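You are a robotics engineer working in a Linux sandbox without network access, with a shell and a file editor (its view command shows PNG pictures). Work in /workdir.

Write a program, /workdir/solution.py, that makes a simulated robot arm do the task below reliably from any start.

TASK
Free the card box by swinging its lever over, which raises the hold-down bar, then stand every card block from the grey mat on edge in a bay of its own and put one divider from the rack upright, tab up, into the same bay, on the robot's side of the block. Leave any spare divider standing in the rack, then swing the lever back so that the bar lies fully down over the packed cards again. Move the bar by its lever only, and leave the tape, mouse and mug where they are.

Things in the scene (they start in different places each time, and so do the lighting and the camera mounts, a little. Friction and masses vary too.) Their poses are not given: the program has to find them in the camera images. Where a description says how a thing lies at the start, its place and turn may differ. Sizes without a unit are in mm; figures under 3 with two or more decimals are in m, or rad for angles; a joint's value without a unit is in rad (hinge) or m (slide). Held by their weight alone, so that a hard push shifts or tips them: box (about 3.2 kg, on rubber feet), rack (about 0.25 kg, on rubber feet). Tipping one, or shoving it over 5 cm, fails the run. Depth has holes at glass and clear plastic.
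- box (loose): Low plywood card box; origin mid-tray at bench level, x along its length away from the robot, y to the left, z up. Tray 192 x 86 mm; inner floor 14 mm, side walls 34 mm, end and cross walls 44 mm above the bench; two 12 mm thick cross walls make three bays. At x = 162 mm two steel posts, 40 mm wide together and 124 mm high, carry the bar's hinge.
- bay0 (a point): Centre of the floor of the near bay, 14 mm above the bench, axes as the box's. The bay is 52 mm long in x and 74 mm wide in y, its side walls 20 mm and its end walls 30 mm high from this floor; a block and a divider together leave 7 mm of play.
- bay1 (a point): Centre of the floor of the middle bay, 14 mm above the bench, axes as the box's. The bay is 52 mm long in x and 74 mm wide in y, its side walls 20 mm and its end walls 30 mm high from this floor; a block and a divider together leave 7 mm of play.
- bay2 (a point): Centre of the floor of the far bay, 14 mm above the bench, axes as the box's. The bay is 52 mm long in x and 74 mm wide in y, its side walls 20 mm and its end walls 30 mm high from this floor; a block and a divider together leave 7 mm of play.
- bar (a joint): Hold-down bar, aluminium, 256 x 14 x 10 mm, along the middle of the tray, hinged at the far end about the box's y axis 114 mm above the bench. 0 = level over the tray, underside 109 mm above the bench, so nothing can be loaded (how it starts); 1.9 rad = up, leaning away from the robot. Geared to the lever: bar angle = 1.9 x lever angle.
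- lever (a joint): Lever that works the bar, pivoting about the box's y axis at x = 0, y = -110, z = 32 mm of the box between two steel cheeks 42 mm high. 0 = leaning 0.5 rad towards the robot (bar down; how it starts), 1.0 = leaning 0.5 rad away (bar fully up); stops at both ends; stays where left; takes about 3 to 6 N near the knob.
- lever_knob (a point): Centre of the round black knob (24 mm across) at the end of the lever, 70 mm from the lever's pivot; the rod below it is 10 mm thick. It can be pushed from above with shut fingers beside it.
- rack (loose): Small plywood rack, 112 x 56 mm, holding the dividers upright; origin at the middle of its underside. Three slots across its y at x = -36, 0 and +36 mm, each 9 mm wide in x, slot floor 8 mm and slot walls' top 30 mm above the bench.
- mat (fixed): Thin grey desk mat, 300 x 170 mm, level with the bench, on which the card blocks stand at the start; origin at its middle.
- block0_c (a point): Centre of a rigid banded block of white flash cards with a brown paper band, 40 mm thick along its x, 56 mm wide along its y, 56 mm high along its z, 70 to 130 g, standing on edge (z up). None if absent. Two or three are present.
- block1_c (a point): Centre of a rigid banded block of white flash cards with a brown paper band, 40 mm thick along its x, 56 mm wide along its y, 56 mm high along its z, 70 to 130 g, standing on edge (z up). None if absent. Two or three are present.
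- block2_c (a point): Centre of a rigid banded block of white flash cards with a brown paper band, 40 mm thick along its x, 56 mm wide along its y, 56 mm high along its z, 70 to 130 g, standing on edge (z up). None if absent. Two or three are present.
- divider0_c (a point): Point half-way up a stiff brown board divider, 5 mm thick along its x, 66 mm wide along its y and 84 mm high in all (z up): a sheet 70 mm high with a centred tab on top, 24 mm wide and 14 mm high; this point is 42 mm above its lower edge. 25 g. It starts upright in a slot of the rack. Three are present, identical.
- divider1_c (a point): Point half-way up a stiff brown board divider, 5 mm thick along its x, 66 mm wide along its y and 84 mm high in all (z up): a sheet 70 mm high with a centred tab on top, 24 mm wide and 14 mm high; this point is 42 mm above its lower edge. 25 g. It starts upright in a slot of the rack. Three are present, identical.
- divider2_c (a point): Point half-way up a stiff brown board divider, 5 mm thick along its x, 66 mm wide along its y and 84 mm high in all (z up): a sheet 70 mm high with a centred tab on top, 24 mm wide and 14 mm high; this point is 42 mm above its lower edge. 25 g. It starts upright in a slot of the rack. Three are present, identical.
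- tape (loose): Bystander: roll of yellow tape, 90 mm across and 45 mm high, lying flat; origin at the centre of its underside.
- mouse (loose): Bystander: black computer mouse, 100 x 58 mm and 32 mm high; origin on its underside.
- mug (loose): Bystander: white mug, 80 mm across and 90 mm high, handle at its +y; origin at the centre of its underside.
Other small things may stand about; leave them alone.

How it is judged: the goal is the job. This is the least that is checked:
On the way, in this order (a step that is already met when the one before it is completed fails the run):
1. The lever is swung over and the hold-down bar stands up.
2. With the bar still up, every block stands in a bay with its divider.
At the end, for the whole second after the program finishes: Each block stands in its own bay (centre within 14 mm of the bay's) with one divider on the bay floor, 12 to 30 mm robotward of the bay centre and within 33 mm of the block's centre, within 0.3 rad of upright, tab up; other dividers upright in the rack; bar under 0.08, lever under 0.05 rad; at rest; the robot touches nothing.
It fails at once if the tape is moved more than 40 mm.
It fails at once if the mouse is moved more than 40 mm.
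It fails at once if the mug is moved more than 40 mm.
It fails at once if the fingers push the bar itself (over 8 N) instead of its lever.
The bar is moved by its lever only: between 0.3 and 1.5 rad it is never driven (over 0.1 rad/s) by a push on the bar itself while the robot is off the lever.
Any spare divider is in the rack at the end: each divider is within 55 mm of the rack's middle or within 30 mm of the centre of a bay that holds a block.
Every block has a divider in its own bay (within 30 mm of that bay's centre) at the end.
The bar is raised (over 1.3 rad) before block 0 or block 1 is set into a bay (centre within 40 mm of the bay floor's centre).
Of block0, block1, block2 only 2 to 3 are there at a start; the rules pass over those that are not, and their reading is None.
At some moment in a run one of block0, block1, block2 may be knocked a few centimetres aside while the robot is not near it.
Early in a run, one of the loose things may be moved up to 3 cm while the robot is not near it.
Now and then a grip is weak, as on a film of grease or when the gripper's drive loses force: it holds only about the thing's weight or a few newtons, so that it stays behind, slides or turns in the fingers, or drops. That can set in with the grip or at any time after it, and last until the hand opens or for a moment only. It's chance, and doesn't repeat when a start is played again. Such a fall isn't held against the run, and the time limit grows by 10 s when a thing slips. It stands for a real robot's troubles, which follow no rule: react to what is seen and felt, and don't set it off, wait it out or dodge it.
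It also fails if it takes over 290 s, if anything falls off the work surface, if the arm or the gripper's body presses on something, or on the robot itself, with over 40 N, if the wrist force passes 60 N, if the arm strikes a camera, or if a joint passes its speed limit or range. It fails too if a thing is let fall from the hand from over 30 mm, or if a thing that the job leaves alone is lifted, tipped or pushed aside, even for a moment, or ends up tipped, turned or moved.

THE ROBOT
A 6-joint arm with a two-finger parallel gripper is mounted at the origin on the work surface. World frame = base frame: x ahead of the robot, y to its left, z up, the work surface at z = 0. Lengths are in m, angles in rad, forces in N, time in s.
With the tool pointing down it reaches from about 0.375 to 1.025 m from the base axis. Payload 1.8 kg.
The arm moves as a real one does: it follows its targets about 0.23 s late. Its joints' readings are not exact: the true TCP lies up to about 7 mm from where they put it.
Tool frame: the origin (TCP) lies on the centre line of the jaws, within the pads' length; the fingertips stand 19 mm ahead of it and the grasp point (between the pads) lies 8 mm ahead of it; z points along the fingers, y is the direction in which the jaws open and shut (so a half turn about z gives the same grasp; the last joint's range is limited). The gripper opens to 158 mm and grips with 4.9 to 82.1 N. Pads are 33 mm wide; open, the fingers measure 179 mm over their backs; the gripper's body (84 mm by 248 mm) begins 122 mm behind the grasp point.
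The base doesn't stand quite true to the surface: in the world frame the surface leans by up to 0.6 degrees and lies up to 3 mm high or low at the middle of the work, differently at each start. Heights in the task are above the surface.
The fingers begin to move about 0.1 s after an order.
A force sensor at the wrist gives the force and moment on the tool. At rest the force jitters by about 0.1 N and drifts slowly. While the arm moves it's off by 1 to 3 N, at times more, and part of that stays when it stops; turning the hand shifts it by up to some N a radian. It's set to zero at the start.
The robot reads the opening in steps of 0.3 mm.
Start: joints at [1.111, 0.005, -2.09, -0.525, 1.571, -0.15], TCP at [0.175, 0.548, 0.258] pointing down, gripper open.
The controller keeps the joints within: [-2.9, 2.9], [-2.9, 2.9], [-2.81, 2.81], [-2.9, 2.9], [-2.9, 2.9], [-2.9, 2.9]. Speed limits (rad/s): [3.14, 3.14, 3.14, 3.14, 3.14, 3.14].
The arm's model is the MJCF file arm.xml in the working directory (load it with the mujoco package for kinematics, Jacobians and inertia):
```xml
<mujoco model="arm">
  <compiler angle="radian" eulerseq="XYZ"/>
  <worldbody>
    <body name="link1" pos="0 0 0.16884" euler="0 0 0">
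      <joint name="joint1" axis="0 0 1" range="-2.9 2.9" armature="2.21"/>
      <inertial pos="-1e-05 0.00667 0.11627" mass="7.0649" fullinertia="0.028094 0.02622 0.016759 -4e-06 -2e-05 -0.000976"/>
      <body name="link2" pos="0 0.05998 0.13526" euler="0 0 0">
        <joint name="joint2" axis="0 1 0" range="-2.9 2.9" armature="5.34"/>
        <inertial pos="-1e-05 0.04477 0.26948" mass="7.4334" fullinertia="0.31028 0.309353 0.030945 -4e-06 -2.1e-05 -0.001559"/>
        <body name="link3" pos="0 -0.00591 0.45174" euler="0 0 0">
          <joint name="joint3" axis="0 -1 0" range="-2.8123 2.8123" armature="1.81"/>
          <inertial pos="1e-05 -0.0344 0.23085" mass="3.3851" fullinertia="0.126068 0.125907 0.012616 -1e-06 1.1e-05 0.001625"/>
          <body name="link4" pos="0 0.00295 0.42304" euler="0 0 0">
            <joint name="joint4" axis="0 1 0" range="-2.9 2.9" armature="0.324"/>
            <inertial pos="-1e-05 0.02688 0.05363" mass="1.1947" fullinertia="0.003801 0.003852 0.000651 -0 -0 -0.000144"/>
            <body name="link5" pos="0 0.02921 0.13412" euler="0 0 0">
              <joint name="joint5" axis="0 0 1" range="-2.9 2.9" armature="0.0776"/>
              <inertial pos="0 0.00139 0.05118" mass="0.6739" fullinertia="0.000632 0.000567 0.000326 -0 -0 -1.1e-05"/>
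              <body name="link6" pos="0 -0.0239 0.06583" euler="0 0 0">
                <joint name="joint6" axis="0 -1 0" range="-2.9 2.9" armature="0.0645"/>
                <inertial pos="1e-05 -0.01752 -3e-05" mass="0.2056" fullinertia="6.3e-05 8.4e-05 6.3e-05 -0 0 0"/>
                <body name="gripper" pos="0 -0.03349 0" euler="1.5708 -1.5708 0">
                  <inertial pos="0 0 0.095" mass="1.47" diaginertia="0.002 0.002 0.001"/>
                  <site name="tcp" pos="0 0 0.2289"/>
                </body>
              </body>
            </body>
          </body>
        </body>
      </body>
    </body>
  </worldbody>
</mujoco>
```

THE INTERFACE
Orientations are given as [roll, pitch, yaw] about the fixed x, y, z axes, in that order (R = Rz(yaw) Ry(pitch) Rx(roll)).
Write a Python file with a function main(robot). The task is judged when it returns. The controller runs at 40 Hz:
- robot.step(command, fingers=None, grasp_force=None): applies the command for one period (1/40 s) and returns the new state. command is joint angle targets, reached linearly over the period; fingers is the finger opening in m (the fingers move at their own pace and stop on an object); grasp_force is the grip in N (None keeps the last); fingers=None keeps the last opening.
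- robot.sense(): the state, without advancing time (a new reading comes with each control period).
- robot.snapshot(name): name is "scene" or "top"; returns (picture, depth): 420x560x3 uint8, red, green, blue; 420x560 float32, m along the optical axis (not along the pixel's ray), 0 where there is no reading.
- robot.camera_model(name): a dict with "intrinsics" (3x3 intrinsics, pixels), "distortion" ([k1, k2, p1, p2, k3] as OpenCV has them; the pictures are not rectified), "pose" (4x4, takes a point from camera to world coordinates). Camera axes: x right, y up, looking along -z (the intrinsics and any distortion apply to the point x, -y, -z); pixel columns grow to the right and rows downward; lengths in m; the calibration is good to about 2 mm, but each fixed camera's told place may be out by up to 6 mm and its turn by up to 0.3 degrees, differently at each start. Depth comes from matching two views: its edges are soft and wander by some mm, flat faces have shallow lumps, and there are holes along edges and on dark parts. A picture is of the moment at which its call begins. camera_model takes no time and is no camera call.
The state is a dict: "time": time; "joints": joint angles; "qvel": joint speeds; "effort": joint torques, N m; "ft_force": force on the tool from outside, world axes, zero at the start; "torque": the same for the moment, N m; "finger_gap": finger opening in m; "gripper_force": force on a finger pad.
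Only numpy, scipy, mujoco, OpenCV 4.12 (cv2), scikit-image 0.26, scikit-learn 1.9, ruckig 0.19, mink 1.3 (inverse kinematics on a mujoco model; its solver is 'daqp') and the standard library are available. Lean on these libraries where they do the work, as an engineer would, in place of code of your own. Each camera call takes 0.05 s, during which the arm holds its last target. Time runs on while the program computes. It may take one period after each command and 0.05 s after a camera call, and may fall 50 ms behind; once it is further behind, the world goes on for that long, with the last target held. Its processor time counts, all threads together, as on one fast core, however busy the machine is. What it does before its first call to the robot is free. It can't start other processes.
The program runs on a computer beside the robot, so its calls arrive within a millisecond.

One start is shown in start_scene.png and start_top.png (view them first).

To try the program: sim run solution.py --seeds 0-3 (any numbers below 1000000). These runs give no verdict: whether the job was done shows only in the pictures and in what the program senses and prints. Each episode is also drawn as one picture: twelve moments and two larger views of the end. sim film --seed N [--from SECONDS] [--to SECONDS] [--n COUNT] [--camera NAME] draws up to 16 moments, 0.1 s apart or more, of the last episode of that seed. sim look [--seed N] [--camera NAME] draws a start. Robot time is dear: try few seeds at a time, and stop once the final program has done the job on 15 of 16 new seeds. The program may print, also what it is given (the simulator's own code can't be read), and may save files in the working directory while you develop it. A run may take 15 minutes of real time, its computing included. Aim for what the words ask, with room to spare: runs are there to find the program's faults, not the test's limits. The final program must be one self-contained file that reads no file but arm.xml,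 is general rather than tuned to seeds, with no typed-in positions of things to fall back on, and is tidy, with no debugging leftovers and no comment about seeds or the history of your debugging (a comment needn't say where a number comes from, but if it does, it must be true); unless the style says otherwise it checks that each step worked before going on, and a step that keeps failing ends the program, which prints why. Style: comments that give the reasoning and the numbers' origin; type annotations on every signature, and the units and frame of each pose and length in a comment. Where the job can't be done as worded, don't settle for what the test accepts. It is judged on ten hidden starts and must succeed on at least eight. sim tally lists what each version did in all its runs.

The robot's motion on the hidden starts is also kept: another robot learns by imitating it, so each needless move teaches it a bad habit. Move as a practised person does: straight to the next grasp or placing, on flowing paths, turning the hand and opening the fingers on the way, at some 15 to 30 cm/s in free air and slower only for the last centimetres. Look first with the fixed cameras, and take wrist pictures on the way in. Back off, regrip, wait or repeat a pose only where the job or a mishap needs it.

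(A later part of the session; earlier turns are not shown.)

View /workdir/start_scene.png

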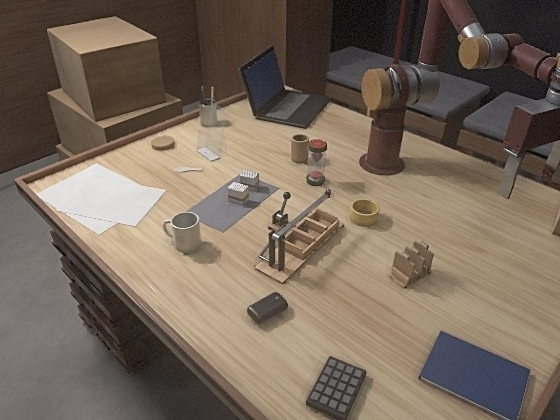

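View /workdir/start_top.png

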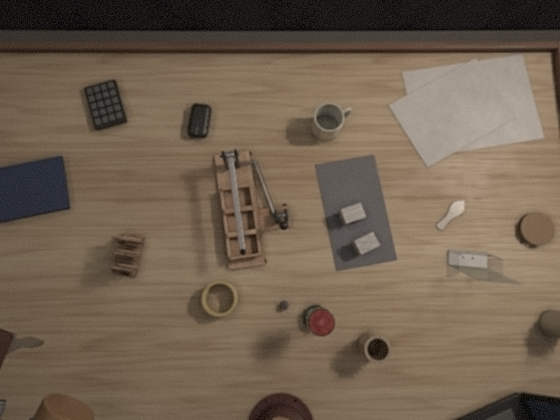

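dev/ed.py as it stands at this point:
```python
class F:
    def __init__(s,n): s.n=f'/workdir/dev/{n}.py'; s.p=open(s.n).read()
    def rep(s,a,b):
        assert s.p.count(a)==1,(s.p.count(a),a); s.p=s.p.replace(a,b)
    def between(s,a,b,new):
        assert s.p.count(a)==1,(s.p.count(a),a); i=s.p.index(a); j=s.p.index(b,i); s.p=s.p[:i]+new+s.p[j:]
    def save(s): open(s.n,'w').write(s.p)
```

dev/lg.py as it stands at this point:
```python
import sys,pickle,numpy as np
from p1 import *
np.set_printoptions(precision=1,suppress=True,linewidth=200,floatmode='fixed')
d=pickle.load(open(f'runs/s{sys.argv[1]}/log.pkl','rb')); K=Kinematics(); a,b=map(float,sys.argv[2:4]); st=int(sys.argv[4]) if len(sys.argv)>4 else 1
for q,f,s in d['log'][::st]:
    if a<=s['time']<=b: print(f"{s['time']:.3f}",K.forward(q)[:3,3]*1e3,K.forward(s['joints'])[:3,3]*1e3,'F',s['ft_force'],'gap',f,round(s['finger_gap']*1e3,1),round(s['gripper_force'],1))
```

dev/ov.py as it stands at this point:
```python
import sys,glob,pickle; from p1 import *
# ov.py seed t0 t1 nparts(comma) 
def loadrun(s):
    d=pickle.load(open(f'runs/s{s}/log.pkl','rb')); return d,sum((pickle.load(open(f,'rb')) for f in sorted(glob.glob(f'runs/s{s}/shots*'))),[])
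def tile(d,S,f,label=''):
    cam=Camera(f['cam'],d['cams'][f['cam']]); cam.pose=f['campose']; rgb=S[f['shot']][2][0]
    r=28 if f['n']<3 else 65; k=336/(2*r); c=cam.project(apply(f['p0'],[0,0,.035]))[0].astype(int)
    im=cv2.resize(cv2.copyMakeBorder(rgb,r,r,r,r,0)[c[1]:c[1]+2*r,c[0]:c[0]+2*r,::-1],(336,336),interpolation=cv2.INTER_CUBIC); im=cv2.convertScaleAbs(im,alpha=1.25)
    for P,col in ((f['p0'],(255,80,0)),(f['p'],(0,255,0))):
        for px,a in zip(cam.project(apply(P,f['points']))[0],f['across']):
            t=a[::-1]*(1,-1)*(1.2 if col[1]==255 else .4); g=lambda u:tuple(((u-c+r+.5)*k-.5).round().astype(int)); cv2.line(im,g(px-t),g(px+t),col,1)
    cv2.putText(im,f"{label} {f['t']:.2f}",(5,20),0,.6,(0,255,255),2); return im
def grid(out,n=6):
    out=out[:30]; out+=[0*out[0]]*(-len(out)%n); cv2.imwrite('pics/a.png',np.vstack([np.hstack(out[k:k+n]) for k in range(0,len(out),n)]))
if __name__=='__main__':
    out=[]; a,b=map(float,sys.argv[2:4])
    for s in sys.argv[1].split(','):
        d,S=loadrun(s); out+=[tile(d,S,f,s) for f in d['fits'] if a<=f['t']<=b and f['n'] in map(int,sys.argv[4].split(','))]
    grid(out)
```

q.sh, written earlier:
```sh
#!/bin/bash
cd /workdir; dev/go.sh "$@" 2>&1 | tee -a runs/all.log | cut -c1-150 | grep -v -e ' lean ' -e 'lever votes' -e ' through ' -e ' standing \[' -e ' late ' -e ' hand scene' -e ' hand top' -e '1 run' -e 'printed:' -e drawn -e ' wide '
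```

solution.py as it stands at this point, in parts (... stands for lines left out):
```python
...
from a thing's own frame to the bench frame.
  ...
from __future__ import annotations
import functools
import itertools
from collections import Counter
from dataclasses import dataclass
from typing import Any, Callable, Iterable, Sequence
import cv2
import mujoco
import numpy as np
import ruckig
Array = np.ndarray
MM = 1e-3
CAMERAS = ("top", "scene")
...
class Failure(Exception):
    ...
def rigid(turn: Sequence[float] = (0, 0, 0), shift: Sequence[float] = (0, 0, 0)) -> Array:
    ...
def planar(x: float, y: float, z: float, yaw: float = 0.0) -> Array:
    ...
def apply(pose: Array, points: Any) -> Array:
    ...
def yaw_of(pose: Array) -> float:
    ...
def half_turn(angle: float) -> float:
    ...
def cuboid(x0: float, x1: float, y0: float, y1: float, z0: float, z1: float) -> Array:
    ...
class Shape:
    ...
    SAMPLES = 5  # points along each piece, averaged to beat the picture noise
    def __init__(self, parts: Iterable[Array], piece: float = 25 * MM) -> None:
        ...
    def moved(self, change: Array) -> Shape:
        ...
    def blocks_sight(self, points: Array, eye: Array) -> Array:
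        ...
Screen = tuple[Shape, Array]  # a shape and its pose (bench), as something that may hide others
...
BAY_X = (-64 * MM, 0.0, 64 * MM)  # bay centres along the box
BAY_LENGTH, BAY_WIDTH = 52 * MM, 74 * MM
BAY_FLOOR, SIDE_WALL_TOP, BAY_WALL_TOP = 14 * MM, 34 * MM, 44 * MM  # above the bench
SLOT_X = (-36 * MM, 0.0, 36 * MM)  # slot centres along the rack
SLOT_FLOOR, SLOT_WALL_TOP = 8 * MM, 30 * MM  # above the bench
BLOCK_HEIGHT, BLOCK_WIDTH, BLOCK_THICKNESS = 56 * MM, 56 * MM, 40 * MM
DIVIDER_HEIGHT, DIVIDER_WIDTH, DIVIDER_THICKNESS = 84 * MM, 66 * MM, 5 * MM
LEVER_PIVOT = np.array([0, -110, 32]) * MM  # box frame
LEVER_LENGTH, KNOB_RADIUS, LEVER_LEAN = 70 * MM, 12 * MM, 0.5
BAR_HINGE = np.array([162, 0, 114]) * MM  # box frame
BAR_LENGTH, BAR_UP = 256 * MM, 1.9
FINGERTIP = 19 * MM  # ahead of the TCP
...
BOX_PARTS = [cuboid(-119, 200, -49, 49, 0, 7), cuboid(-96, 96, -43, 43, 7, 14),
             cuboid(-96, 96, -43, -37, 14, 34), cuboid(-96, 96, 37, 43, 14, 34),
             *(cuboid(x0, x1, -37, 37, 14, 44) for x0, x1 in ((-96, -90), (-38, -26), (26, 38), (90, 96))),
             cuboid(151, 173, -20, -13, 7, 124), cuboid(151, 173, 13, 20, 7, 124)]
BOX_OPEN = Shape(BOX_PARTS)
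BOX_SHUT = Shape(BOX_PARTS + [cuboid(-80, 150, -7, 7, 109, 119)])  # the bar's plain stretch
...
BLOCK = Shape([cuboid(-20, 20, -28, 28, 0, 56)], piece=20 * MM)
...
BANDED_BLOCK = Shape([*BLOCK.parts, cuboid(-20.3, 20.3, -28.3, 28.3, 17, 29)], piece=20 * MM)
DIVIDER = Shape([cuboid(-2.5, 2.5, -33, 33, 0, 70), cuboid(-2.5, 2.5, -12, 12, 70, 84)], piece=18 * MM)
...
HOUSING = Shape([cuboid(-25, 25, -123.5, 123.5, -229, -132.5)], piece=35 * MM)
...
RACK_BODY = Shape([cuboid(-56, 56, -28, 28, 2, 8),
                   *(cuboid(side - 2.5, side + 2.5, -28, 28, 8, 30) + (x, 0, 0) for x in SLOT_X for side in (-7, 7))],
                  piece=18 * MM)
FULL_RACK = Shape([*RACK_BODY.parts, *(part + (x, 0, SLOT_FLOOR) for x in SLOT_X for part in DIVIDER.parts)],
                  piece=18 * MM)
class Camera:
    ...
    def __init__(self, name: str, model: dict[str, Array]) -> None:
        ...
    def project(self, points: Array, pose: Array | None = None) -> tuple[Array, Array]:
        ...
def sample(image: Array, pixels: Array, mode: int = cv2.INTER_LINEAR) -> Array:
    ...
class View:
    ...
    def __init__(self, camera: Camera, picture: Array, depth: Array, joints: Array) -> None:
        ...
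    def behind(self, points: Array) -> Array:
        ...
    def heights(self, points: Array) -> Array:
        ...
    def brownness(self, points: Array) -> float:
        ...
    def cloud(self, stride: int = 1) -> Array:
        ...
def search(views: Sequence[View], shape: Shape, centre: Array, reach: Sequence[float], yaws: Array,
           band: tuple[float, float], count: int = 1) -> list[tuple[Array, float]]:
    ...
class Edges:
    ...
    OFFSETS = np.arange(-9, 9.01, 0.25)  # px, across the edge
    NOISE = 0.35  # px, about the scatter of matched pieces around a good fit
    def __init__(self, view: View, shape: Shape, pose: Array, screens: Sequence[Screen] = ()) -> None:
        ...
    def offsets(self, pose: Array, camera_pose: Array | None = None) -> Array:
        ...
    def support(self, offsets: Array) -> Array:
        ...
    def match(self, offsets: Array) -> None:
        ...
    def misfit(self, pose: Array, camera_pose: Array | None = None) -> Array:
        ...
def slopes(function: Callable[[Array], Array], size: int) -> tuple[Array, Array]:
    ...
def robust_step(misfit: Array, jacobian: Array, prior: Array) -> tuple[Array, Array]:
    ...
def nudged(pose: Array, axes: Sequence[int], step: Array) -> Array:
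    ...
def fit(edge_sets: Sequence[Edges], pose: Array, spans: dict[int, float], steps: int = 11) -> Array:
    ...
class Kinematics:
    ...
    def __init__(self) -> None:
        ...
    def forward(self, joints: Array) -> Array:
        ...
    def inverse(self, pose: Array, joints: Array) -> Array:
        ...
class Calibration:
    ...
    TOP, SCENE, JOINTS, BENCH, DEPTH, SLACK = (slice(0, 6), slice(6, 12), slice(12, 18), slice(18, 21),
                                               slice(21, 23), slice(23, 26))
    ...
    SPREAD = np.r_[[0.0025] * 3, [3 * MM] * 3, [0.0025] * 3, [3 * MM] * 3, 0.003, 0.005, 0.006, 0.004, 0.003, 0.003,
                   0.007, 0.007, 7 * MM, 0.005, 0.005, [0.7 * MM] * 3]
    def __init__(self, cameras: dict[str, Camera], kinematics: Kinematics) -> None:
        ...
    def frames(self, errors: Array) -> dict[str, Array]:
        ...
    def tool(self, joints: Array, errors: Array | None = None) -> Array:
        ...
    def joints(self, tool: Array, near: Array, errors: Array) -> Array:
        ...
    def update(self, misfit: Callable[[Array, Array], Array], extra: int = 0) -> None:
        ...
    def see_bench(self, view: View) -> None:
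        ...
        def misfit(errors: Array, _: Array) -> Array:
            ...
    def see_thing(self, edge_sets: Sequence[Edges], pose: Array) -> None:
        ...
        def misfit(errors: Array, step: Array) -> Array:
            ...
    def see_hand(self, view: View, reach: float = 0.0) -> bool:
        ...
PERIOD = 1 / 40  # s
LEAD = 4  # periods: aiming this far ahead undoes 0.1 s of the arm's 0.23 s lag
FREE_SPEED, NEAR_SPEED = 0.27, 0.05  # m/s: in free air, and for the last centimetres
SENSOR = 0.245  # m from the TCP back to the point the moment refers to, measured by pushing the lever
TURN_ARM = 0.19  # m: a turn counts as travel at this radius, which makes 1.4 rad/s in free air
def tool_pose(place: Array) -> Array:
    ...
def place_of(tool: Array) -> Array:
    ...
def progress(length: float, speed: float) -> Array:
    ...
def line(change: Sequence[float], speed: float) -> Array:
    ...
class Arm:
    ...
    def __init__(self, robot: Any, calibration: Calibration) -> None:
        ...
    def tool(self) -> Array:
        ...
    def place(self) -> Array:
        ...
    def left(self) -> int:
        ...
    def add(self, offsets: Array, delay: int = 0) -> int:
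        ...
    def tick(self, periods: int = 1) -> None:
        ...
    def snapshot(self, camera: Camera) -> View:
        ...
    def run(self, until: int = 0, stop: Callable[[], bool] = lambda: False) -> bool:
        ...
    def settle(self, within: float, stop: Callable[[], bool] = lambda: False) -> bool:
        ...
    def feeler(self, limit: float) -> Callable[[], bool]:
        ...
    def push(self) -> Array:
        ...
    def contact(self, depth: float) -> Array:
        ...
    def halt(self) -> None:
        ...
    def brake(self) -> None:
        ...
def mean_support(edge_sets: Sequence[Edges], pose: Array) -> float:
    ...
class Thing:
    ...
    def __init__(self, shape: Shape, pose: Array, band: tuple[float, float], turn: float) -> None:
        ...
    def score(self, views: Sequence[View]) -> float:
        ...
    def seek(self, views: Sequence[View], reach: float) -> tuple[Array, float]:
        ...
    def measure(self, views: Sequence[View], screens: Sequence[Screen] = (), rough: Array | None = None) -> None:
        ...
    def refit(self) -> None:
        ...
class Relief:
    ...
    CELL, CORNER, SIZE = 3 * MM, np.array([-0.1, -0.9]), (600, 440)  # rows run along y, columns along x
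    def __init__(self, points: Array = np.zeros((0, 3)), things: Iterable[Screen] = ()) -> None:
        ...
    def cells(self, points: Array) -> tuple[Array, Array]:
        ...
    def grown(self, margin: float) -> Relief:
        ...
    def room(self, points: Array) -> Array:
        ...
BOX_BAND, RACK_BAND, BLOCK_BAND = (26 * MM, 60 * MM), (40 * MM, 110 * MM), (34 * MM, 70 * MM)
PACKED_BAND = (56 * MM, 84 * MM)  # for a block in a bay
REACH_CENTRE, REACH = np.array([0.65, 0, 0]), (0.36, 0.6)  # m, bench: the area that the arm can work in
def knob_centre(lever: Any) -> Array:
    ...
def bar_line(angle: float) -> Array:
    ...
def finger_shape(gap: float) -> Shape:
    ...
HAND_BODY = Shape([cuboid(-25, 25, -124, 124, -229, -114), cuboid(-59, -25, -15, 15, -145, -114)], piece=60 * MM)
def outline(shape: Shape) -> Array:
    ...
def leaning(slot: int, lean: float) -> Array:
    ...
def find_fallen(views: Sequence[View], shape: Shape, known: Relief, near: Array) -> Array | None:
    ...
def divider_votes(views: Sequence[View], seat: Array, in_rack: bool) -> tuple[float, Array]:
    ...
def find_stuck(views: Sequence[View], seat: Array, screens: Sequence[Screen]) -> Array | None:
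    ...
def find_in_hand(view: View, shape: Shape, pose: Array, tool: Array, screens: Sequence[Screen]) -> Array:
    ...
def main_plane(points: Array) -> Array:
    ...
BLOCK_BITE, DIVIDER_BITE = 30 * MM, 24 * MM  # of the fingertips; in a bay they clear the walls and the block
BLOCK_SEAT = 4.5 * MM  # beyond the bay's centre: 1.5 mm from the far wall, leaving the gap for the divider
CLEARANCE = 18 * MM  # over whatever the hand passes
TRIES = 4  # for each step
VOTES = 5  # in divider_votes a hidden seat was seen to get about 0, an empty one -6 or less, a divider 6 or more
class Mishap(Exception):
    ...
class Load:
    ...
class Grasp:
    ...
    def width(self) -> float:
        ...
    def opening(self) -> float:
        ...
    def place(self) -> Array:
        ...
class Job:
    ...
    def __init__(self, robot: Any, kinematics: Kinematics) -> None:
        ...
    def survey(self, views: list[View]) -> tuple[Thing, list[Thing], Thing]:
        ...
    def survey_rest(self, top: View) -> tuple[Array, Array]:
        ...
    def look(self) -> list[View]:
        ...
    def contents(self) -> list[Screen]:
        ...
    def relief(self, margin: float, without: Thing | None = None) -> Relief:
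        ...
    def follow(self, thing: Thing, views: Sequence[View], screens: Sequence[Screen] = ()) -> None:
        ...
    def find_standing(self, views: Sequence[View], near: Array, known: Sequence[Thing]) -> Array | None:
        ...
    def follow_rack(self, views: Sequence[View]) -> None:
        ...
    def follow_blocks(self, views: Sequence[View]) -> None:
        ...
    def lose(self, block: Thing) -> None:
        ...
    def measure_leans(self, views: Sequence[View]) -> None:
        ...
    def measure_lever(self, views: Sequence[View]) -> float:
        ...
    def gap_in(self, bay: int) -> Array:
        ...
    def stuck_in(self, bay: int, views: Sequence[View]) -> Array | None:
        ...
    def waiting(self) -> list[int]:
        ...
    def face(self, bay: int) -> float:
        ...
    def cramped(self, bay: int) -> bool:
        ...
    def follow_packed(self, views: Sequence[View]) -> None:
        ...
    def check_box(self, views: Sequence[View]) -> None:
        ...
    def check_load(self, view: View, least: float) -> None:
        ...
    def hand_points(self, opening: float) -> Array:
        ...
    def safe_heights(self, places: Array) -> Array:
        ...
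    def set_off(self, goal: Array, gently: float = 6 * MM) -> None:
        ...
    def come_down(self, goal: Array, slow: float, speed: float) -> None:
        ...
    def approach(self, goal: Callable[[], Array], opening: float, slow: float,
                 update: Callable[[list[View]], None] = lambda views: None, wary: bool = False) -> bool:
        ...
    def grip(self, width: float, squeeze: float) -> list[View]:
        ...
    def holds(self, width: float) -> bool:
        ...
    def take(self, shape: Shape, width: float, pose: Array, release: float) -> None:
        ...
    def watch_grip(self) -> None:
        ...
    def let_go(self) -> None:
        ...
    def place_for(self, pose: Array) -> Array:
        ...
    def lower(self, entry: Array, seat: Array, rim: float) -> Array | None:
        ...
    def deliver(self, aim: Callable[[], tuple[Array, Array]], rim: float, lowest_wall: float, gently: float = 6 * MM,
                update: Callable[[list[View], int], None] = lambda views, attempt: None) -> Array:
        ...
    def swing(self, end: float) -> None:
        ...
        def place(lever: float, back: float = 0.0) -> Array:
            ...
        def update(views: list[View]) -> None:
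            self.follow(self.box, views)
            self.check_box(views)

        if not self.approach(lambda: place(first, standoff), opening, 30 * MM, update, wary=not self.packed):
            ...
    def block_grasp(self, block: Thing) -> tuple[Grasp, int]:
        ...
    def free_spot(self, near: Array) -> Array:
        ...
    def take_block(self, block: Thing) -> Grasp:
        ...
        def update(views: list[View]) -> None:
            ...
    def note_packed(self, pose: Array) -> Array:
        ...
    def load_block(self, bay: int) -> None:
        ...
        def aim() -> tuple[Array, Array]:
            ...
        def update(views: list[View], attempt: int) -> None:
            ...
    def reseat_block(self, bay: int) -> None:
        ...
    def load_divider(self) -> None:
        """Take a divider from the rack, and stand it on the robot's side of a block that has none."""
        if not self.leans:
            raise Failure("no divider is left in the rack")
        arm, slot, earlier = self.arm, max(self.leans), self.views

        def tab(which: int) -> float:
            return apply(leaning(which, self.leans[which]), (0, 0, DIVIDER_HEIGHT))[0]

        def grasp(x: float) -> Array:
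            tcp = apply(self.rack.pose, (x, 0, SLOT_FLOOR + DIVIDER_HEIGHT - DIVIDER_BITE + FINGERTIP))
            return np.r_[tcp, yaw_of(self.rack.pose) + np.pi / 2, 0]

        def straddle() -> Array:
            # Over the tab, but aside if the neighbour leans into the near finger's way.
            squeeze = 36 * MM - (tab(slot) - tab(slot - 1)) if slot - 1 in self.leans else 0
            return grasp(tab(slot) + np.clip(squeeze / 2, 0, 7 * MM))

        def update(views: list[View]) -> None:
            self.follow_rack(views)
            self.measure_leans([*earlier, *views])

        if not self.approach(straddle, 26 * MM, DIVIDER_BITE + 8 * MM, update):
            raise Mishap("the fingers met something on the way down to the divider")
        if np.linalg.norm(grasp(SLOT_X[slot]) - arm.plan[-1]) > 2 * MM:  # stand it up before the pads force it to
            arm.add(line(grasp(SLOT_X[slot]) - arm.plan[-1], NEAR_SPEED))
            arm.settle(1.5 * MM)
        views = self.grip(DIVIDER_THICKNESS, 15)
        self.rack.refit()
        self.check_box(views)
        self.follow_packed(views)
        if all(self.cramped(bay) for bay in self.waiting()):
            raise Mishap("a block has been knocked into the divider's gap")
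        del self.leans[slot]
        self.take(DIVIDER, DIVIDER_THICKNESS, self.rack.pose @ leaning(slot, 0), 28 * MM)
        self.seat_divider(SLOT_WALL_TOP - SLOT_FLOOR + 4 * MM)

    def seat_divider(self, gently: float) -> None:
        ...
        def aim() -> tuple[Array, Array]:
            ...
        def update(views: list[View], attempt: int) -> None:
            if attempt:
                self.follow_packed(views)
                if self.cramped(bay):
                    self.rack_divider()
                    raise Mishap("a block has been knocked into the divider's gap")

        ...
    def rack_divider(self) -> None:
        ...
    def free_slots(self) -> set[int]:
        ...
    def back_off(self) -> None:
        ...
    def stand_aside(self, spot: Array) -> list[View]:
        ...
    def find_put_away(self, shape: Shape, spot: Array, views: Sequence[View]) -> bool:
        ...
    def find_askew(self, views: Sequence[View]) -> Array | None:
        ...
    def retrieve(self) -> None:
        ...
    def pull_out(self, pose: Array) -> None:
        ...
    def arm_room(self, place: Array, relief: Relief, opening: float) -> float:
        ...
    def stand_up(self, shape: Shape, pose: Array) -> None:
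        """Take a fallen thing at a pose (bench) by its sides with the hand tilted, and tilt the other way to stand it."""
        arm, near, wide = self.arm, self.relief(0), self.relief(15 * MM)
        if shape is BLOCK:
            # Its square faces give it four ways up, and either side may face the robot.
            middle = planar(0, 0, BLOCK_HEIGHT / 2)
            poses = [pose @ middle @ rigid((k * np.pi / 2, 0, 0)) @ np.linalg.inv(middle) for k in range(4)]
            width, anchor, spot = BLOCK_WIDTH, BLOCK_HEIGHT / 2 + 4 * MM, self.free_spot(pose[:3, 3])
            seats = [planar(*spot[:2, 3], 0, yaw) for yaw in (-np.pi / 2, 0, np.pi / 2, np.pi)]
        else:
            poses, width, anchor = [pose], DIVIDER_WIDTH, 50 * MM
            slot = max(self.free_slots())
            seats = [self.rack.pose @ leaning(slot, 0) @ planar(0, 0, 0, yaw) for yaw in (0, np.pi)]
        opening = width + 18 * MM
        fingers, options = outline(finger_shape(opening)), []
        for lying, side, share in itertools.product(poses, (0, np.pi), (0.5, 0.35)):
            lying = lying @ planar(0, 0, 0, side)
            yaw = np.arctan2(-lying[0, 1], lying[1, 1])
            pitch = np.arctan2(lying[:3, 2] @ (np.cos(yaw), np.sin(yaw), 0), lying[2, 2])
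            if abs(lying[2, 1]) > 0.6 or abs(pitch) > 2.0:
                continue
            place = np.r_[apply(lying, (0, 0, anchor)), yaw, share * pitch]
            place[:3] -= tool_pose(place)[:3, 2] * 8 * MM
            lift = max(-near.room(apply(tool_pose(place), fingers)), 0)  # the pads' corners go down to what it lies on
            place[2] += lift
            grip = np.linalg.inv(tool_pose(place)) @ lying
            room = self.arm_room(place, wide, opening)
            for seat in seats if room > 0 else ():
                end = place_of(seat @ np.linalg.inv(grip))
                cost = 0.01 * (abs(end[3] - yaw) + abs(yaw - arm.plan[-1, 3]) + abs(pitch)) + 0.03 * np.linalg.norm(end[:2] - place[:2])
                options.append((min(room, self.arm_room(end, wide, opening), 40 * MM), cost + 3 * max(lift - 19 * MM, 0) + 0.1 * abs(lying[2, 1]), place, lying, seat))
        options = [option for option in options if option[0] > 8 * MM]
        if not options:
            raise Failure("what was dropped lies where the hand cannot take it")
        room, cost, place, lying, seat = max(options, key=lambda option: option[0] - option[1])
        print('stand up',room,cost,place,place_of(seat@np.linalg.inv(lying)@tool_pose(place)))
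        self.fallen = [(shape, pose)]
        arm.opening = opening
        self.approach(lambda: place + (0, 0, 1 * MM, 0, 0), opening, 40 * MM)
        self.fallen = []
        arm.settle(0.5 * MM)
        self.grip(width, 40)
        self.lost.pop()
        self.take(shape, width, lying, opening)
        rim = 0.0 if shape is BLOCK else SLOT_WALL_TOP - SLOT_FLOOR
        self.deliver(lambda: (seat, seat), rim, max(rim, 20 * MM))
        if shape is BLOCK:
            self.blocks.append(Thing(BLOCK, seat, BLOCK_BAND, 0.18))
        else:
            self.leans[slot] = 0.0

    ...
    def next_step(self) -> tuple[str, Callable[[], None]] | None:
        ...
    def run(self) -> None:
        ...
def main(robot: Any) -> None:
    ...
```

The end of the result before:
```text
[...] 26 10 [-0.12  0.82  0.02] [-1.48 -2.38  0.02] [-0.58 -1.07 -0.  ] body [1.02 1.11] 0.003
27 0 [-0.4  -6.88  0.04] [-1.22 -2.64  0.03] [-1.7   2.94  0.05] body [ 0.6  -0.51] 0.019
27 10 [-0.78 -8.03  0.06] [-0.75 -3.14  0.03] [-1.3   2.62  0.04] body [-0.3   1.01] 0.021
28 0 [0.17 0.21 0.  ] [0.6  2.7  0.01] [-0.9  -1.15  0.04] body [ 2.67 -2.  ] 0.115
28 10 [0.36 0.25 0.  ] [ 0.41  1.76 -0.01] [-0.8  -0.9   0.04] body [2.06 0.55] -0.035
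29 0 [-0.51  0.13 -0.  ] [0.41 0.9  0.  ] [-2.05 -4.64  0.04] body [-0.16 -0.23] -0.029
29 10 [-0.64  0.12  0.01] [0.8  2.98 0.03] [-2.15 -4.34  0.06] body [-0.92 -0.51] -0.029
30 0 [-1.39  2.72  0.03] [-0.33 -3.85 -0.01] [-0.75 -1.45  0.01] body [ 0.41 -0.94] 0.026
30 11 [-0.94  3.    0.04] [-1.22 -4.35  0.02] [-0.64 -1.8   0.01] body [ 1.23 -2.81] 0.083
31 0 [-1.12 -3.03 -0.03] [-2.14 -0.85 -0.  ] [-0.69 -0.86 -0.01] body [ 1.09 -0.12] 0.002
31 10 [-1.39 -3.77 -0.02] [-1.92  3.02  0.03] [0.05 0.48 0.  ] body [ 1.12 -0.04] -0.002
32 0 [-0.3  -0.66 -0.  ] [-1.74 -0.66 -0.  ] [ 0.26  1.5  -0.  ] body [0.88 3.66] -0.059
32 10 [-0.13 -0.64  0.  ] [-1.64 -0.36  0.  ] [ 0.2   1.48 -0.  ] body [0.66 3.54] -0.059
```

```bash
cd /workdir/dev; python - <<'E'
from ed import F
f=F('p3')
f.rep("""        self.check_box(views)
        self.follow_packed(views)
""","""        self.follow_packed(views)
        self.check_box(views)
""")
f.save()
E
cd ..; echo "{3:2.0}" > dev/drop.txt; EXTRA=dev/x_drop.py dev/q.sh 27 | grep -v -e ' grip \[' 
```

```text
seed 27: ran (62.77 s, 1.62 s of it while the program computed)
  peaks (forces smoothed over 0.04 s; joint_speed as a share of its limit): {'wrist_N': 16.3, 'joint_speed': 0.42}
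      0.00 box 0.391 blocks [0.84 0.75 0.42]
      0.00 rack [(0.74, 0.2), (0.48, 0.19), (0.44, 0.19), (0.42, 0.02)]
      2.28 shifted 11 [ 11.87 -25.46] -0.001 0.614 0.274
      6.46 lever short 1.342 [-6.89  1.37  7.12]
     12.30 in hand [ 1.23 -0.   -0.04] [ 0.   -0.03 -0.  ] 24 0.643 0.001
     13.73 contact [-4.46  0.36  2.14] 8.624
     14.21 lowered [-1.55 -0.13  0.95] None
     19.28 in hand [ 1.01 -0.    0.59] [-0.   -0.03 -0.  ] 24 0.68 0.011
     20.91 lowered [-0.73 -0.11  0.65] None
     24.83 block in bay 1 [ 1.27 -0.24] -0.015
     24.86 block in bay 0 [2.07 0.12] -0.021
     26.61 INJECT
     26.91 While putting in divider 1: the load has slipped from the fingers.
     27.99 votes -20.3 [ 0. 18.  3.]
     27.99 votes -23.8 [ 0. 18.  3.]
     27.99 votes -23.8 [0. 6. 3.]
     30.32 votes -21.0 [0. 6. 3.]
     30.32 votes -25.9 [ 0. 12.  3.]
     30.32 votes -29.4 [0. 6. 3.]
     30.32 votes -25.9 [ 0. 12.  3.]
     30.32 votes -29.4 [0. 6. 3.]
     30.32 votes -21.0 [0. 6. 3.]
     30.32 patch 457 [ 477.87 -268.13    4.07] [0. 0. 1.] 0.47
     30.32 patch 125 [677.85 -11.34  11.15] [ 0.18 -0.02  0.98] 0.47
     30.32 stand up 0.017 0.038 [ 0.47 -0.28  0.02  1.24 -0.55] [ 0.57 -0.43  0.06 -0.29  1.02]
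     33.98 While picking up what was dropped: the fingers shut to 0 mm, not 66 mm.
     35.55 votes 0.0 [ 0. 18.  3.]
     35.55 votes -26.6 [0. 6. 3.]
     35.55 votes -25.9 [  0. -12.   3.]
     38.10 votes -23.8 [ 0. 24.  3.]
     38.10 votes -25.2 [ 0. 12.  3.]
     38.10 votes -30.8 [0. 6. 3.]
     38.10 votes -25.2 [ 0. 12.  3.]
     38.10 votes -30.8 [0. 6. 3.]
     38.10 votes -23.8 [ 0. 24.  3.]
     38.10 patch 537 [ 473.99 -269.3     4.2 ] [0. 0. 1.] 0.467
     38.10 stand up 0.017 0.036 [ 0.47 -0.28  0.02  1.24 -0.55] [ 0.57 -0.43  0.06 -0.29  1.02]
     42.57 While picking up what was dropped: the fingers shut to 0 mm, not 66 mm.
     44.14 votes -0.4 [ 0. 18.  3.]
     44.14 votes -26.6 [ 0. 24.  3.]
     44.14 votes -29.4 [0. 6. 3.]
     46.67 votes -19.792 [ 0. 18.  3.]
     46.67 votes -25.2 [ 0. 18.  3.]
     46.67 votes -30.8 [  0. -18.   3.]
     46.67 votes -25.2 [ 0. 18.  3.]
     46.67 votes -30.8 [  0. -18.   3.]
     46.67 votes -19.792 [ 0. 18.  3.]
     46.67 patch 530 [ 469.06 -267.35    4.25] [0. 0. 1.] 0.476
     46.67 stand up 0.017 0.036 [ 0.47 -0.28  0.02  1.23 -0.55] [ 0.57 -0.43  0.06 -0.29  1.02]
     51.11 While picking up what was dropped: the fingers shut to 1 mm, not 66 mm.
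     52.74 votes 0.0 [ 0. 24.  3.]
     52.74 votes -25.9 [ 0. 30.  3.]
     52.74 votes -30.778 [ 0. 18.  3.]
     55.27 votes -23.8 [ 0. 18.  3.]
     55.27 votes -26.6 [0. 6. 3.]
     55.27 votes -29.4 [  0. -24.   3.]
     55.27 votes -26.6 [0. 6. 3.]
     55.27 votes -29.4 [  0. -24.   3.]
     55.27 votes -23.8 [ 0. 18.  3.]
     55.27 patch 455 [ 465.86 -261.97    4.28] [0. 0. 1.] 0.466
     55.27 stand up 0.017 0.036 [ 0.47 -0.28  0.02  1.19 -0.55] [ 0.57 -0.43  0.06 -0.29  1.02]
     59.77 While picking up what was dropped: the fingers shut to 0 mm, not 66 mm.
     61.34 Stopped: picking up what was dropped failed 4 times.
    weak force: 24.81:5.6 26.81:0.0 33.42:3.3 50.56:5.0 59.24:4.6
```

```bash
cd /workdir; python dev/lg.py 27 31.9 34 3; python - <<'E'
import sys; sys.path.insert(0,'dev')
from ov import *
d,S=loadrun('27'); F=[f for f in d['fits'] if 30<=f['t']<=31 and f['n']==2]
out=[]
for cam in ('top','scene'):
    G=[f for f in F if f['cam']==cam and abs(f['p'][0,3]-.478)<.04]
    out+=[tile(d,S,f) for f in sorted(G,key=lambda f:-f['w'].mean())[:2]]
for n,st,(rgb,dep) in S:
    if n=='scene' and 32.5<st['time']<34:
        c=Camera(n,d['cams'][n]).project(np.array([.478,-.268,.02]))[0].astype(int); r=28
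        out.append(cv2.resize(rgb[c[1]-r:c[1]+r,c[0]-r:c[0]+r,::-1],(336,336),interpolation=cv2.INTER_CUBIC))
grid(out)
E
```

View /workdir/pics/a.png

```text
31.950 [ 471.4 -285.0   67.8] [ 470.4 -291.9   89.8] F [-0.2  0.5 -0.9] gap 0.084 83.8 0.0
32.025 [ 471.4 -285.0   65.1] [ 470.1 -290.7   79.7] F [-0.2 -0.1 -2.4] gap 0.084 83.8 0.0
32.100 [ 471.5 -285.0   61.3] [ 470.8 -290.1   74.0] F [-0.3  0.6 -0.3] gap 0.084 83.8 0.0
32.175 [ 471.5 -285.0   57.5] [ 471.7 -289.4   70.0] F [ 0.7 -0.2  0.2] gap 0.084 83.8 0.0
32.250 [ 471.5 -285.0   53.8] [ 471.7 -288.3   65.8] F [-0.5  0.2 -0.7] gap 0.084 83.8 0.0
32.325 [ 471.6 -285.0   50.0] [ 471.7 -287.1   61.6] F [-0.7 -0.9 -0.9] gap 0.084 83.8 0.0
32.400 [ 471.6 -285.0   46.3] [ 471.8 -286.4   57.6] F [-0.7 -0.4 -0.5] gap 0.084 83.8 0.0
32.475 [ 471.6 -285.0   42.5] [ 471.9 -285.9   53.7] F [ 0.7 -0.0  0.4] gap 0.084 83.8 0.0
32.550 [ 471.7 -285.0   38.7] [ 471.9 -285.6   49.8] F [ 0.4 -0.0  0.5] gap 0.084 83.8 0.0
32.625 [ 471.7 -285.0   35.0] [ 471.9 -285.4   45.9] F [0.3 0.1 0.3] gap 0.084 83.8 0.0
32.700 [ 471.7 -285.0   31.2] [ 471.9 -285.3   42.0] F [ 0.2  0.2 -0.5] gap 0.084 83.8 0.0
32.775 [ 471.8 -285.1   29.0] [ 471.9 -285.2   38.2] F [-0.3  0.6  0.2] gap 0.084 83.8 0.0
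32.850 [ 471.7 -285.0   30.5] [ 471.8 -285.1   34.5] F [ 0.2  0.8 -0.3] gap 0.084 83.8 0.0
32.925 [ 471.7 -285.0   30.7] [ 471.4 -284.7   31.8] F [-0.1  0.3 -0.2] gap 0.084 83.8 0.0
33.000 [ 471.7 -285.0   30.7] [ 471.5 -284.7   31.0] F [ 0.1  0.8 -0.3] gap 0.084 83.8 0.0
33.125 [ 471.8 -285.1   30.7] [ 471.9 -285.2   31.1] F [0.0 0.5 0.2] gap 0.0 81.9 0.0
33.250 [ 471.8 -285.1   30.6] [ 472.2 -285.2   31.3] F [-2.2  0.3  5.0] gap 0.0 51.7 2.6
33.325 [ 471.9 -285.2   30.5] [ 473.2 -285.7   32.1] F [-1.0  0.3  6.4] gap 0.0 29.6 3.1
33.400 [ 471.9 -285.2   30.5] [ 473.2 -285.8   32.1] F [-1.6  0.5  7.1] gap 0.0 8.8 3.6
33.475 [ 471.9 -285.2   30.5] [ 473.3 -285.8   32.1] F [-0.8  0.2  6.2] gap 0.0 1.9 3.1
33.550 [ 471.9 -285.2   30.4] [ 473.3 -285.8   32.1] F [-1.2  0.4  6.2] gap 0.0 0.3 3.2
33.625 [ 471.9 -285.2   30.4] [ 473.3 -285.8   32.1] F [-0.6  0.5  6.2] gap 0.0 0.3 3.1
33.700 [ 471.9 -285.2   30.4] [ 473.3 -285.8   32.1] F [-1.0  0.4  6.0] gap 0.0 0.3 3.1
33.775 [ 471.9 -285.2   30.4] [ 473.3 -285.8   32.1] F [-0.8  0.4  6.2] gap 0.0 0.3 3.1
33.850 [ 471.9 -285.2   30.4] [ 473.3 -285.8   32.1] F [-1.0  0.5  6.1] gap 0.0 0.3 3.1
33.925 [ 471.9 -285.2   30.4] [ 473.3 -285.8   32.1] F [-1.2  0.5  6.0] gap 0.0 0.3 3.2
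34.000 [ 471.9 -285.2   30.4] [ 473.3 -285.8   32.1] F [-0.9  0.5  6.1] gap 0.028 0.3 3.1
```

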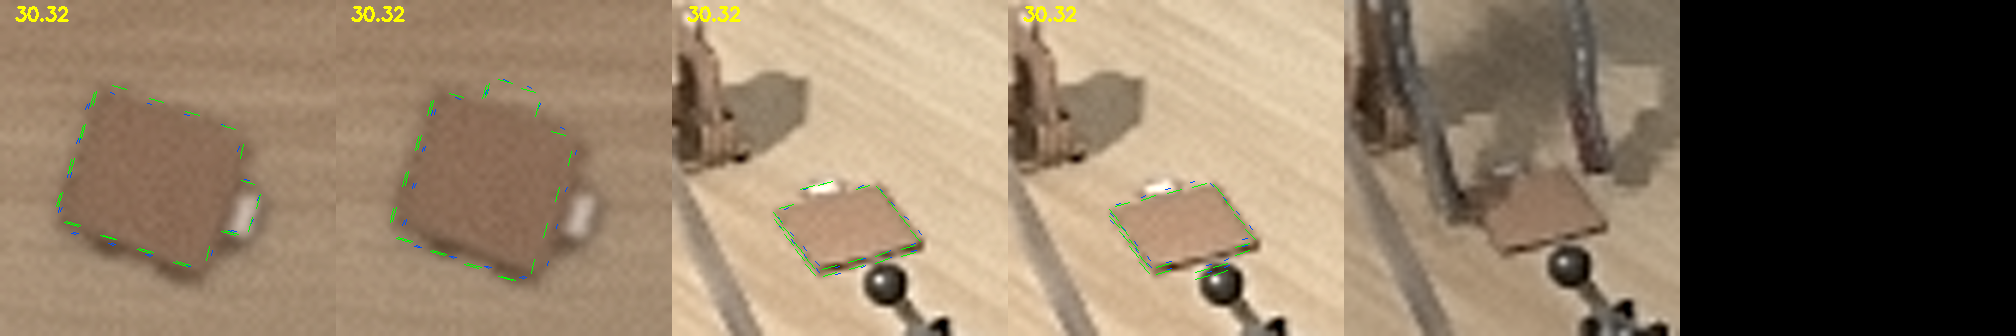

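```bash
cd /workdir/dev; python - <<'E'
from ed import F
f=F('p3')
f.rep("""        arm.settle(0.5 * MM)
        self.grip(width, 40)
""","""        if shape is DIVIDER:  # its edge is only 5 mm high, so the pads feel for what it lies on
            arm.add(line((0, 0, -12 * MM), 0.015))
            arm.settle(0.5 * MM, stop=arm.feeler(3))
            arm.halt()
            print('touch',(arm.place()-place)*1e3)
        self.grip(width, 40)
""")
f.save()
E
cd ..; EXTRA=dev/x_drop.py dev/q.sh 27 | grep -v -e ' votes' | tail -n +14; python dev/lg.py 27 32.8 35.5 4
```

```text
     24.72 block in bay 1 [ 1.63 -0.22] -0.014
     24.74 block in bay 0 [ 1.94 -0.  ] 0.003
     24.77 grip [-0.09 -0.34 79.07]
     26.49 INJECT
     26.79 While putting in divider 1: the load has slipped from the fingers.
     30.14 patch 451 [ 495.88 -198.1     4.08] [0. 0. 1.] 0.439
     30.14 Stopped: what was dropped lies where the hand cannot take it.
```

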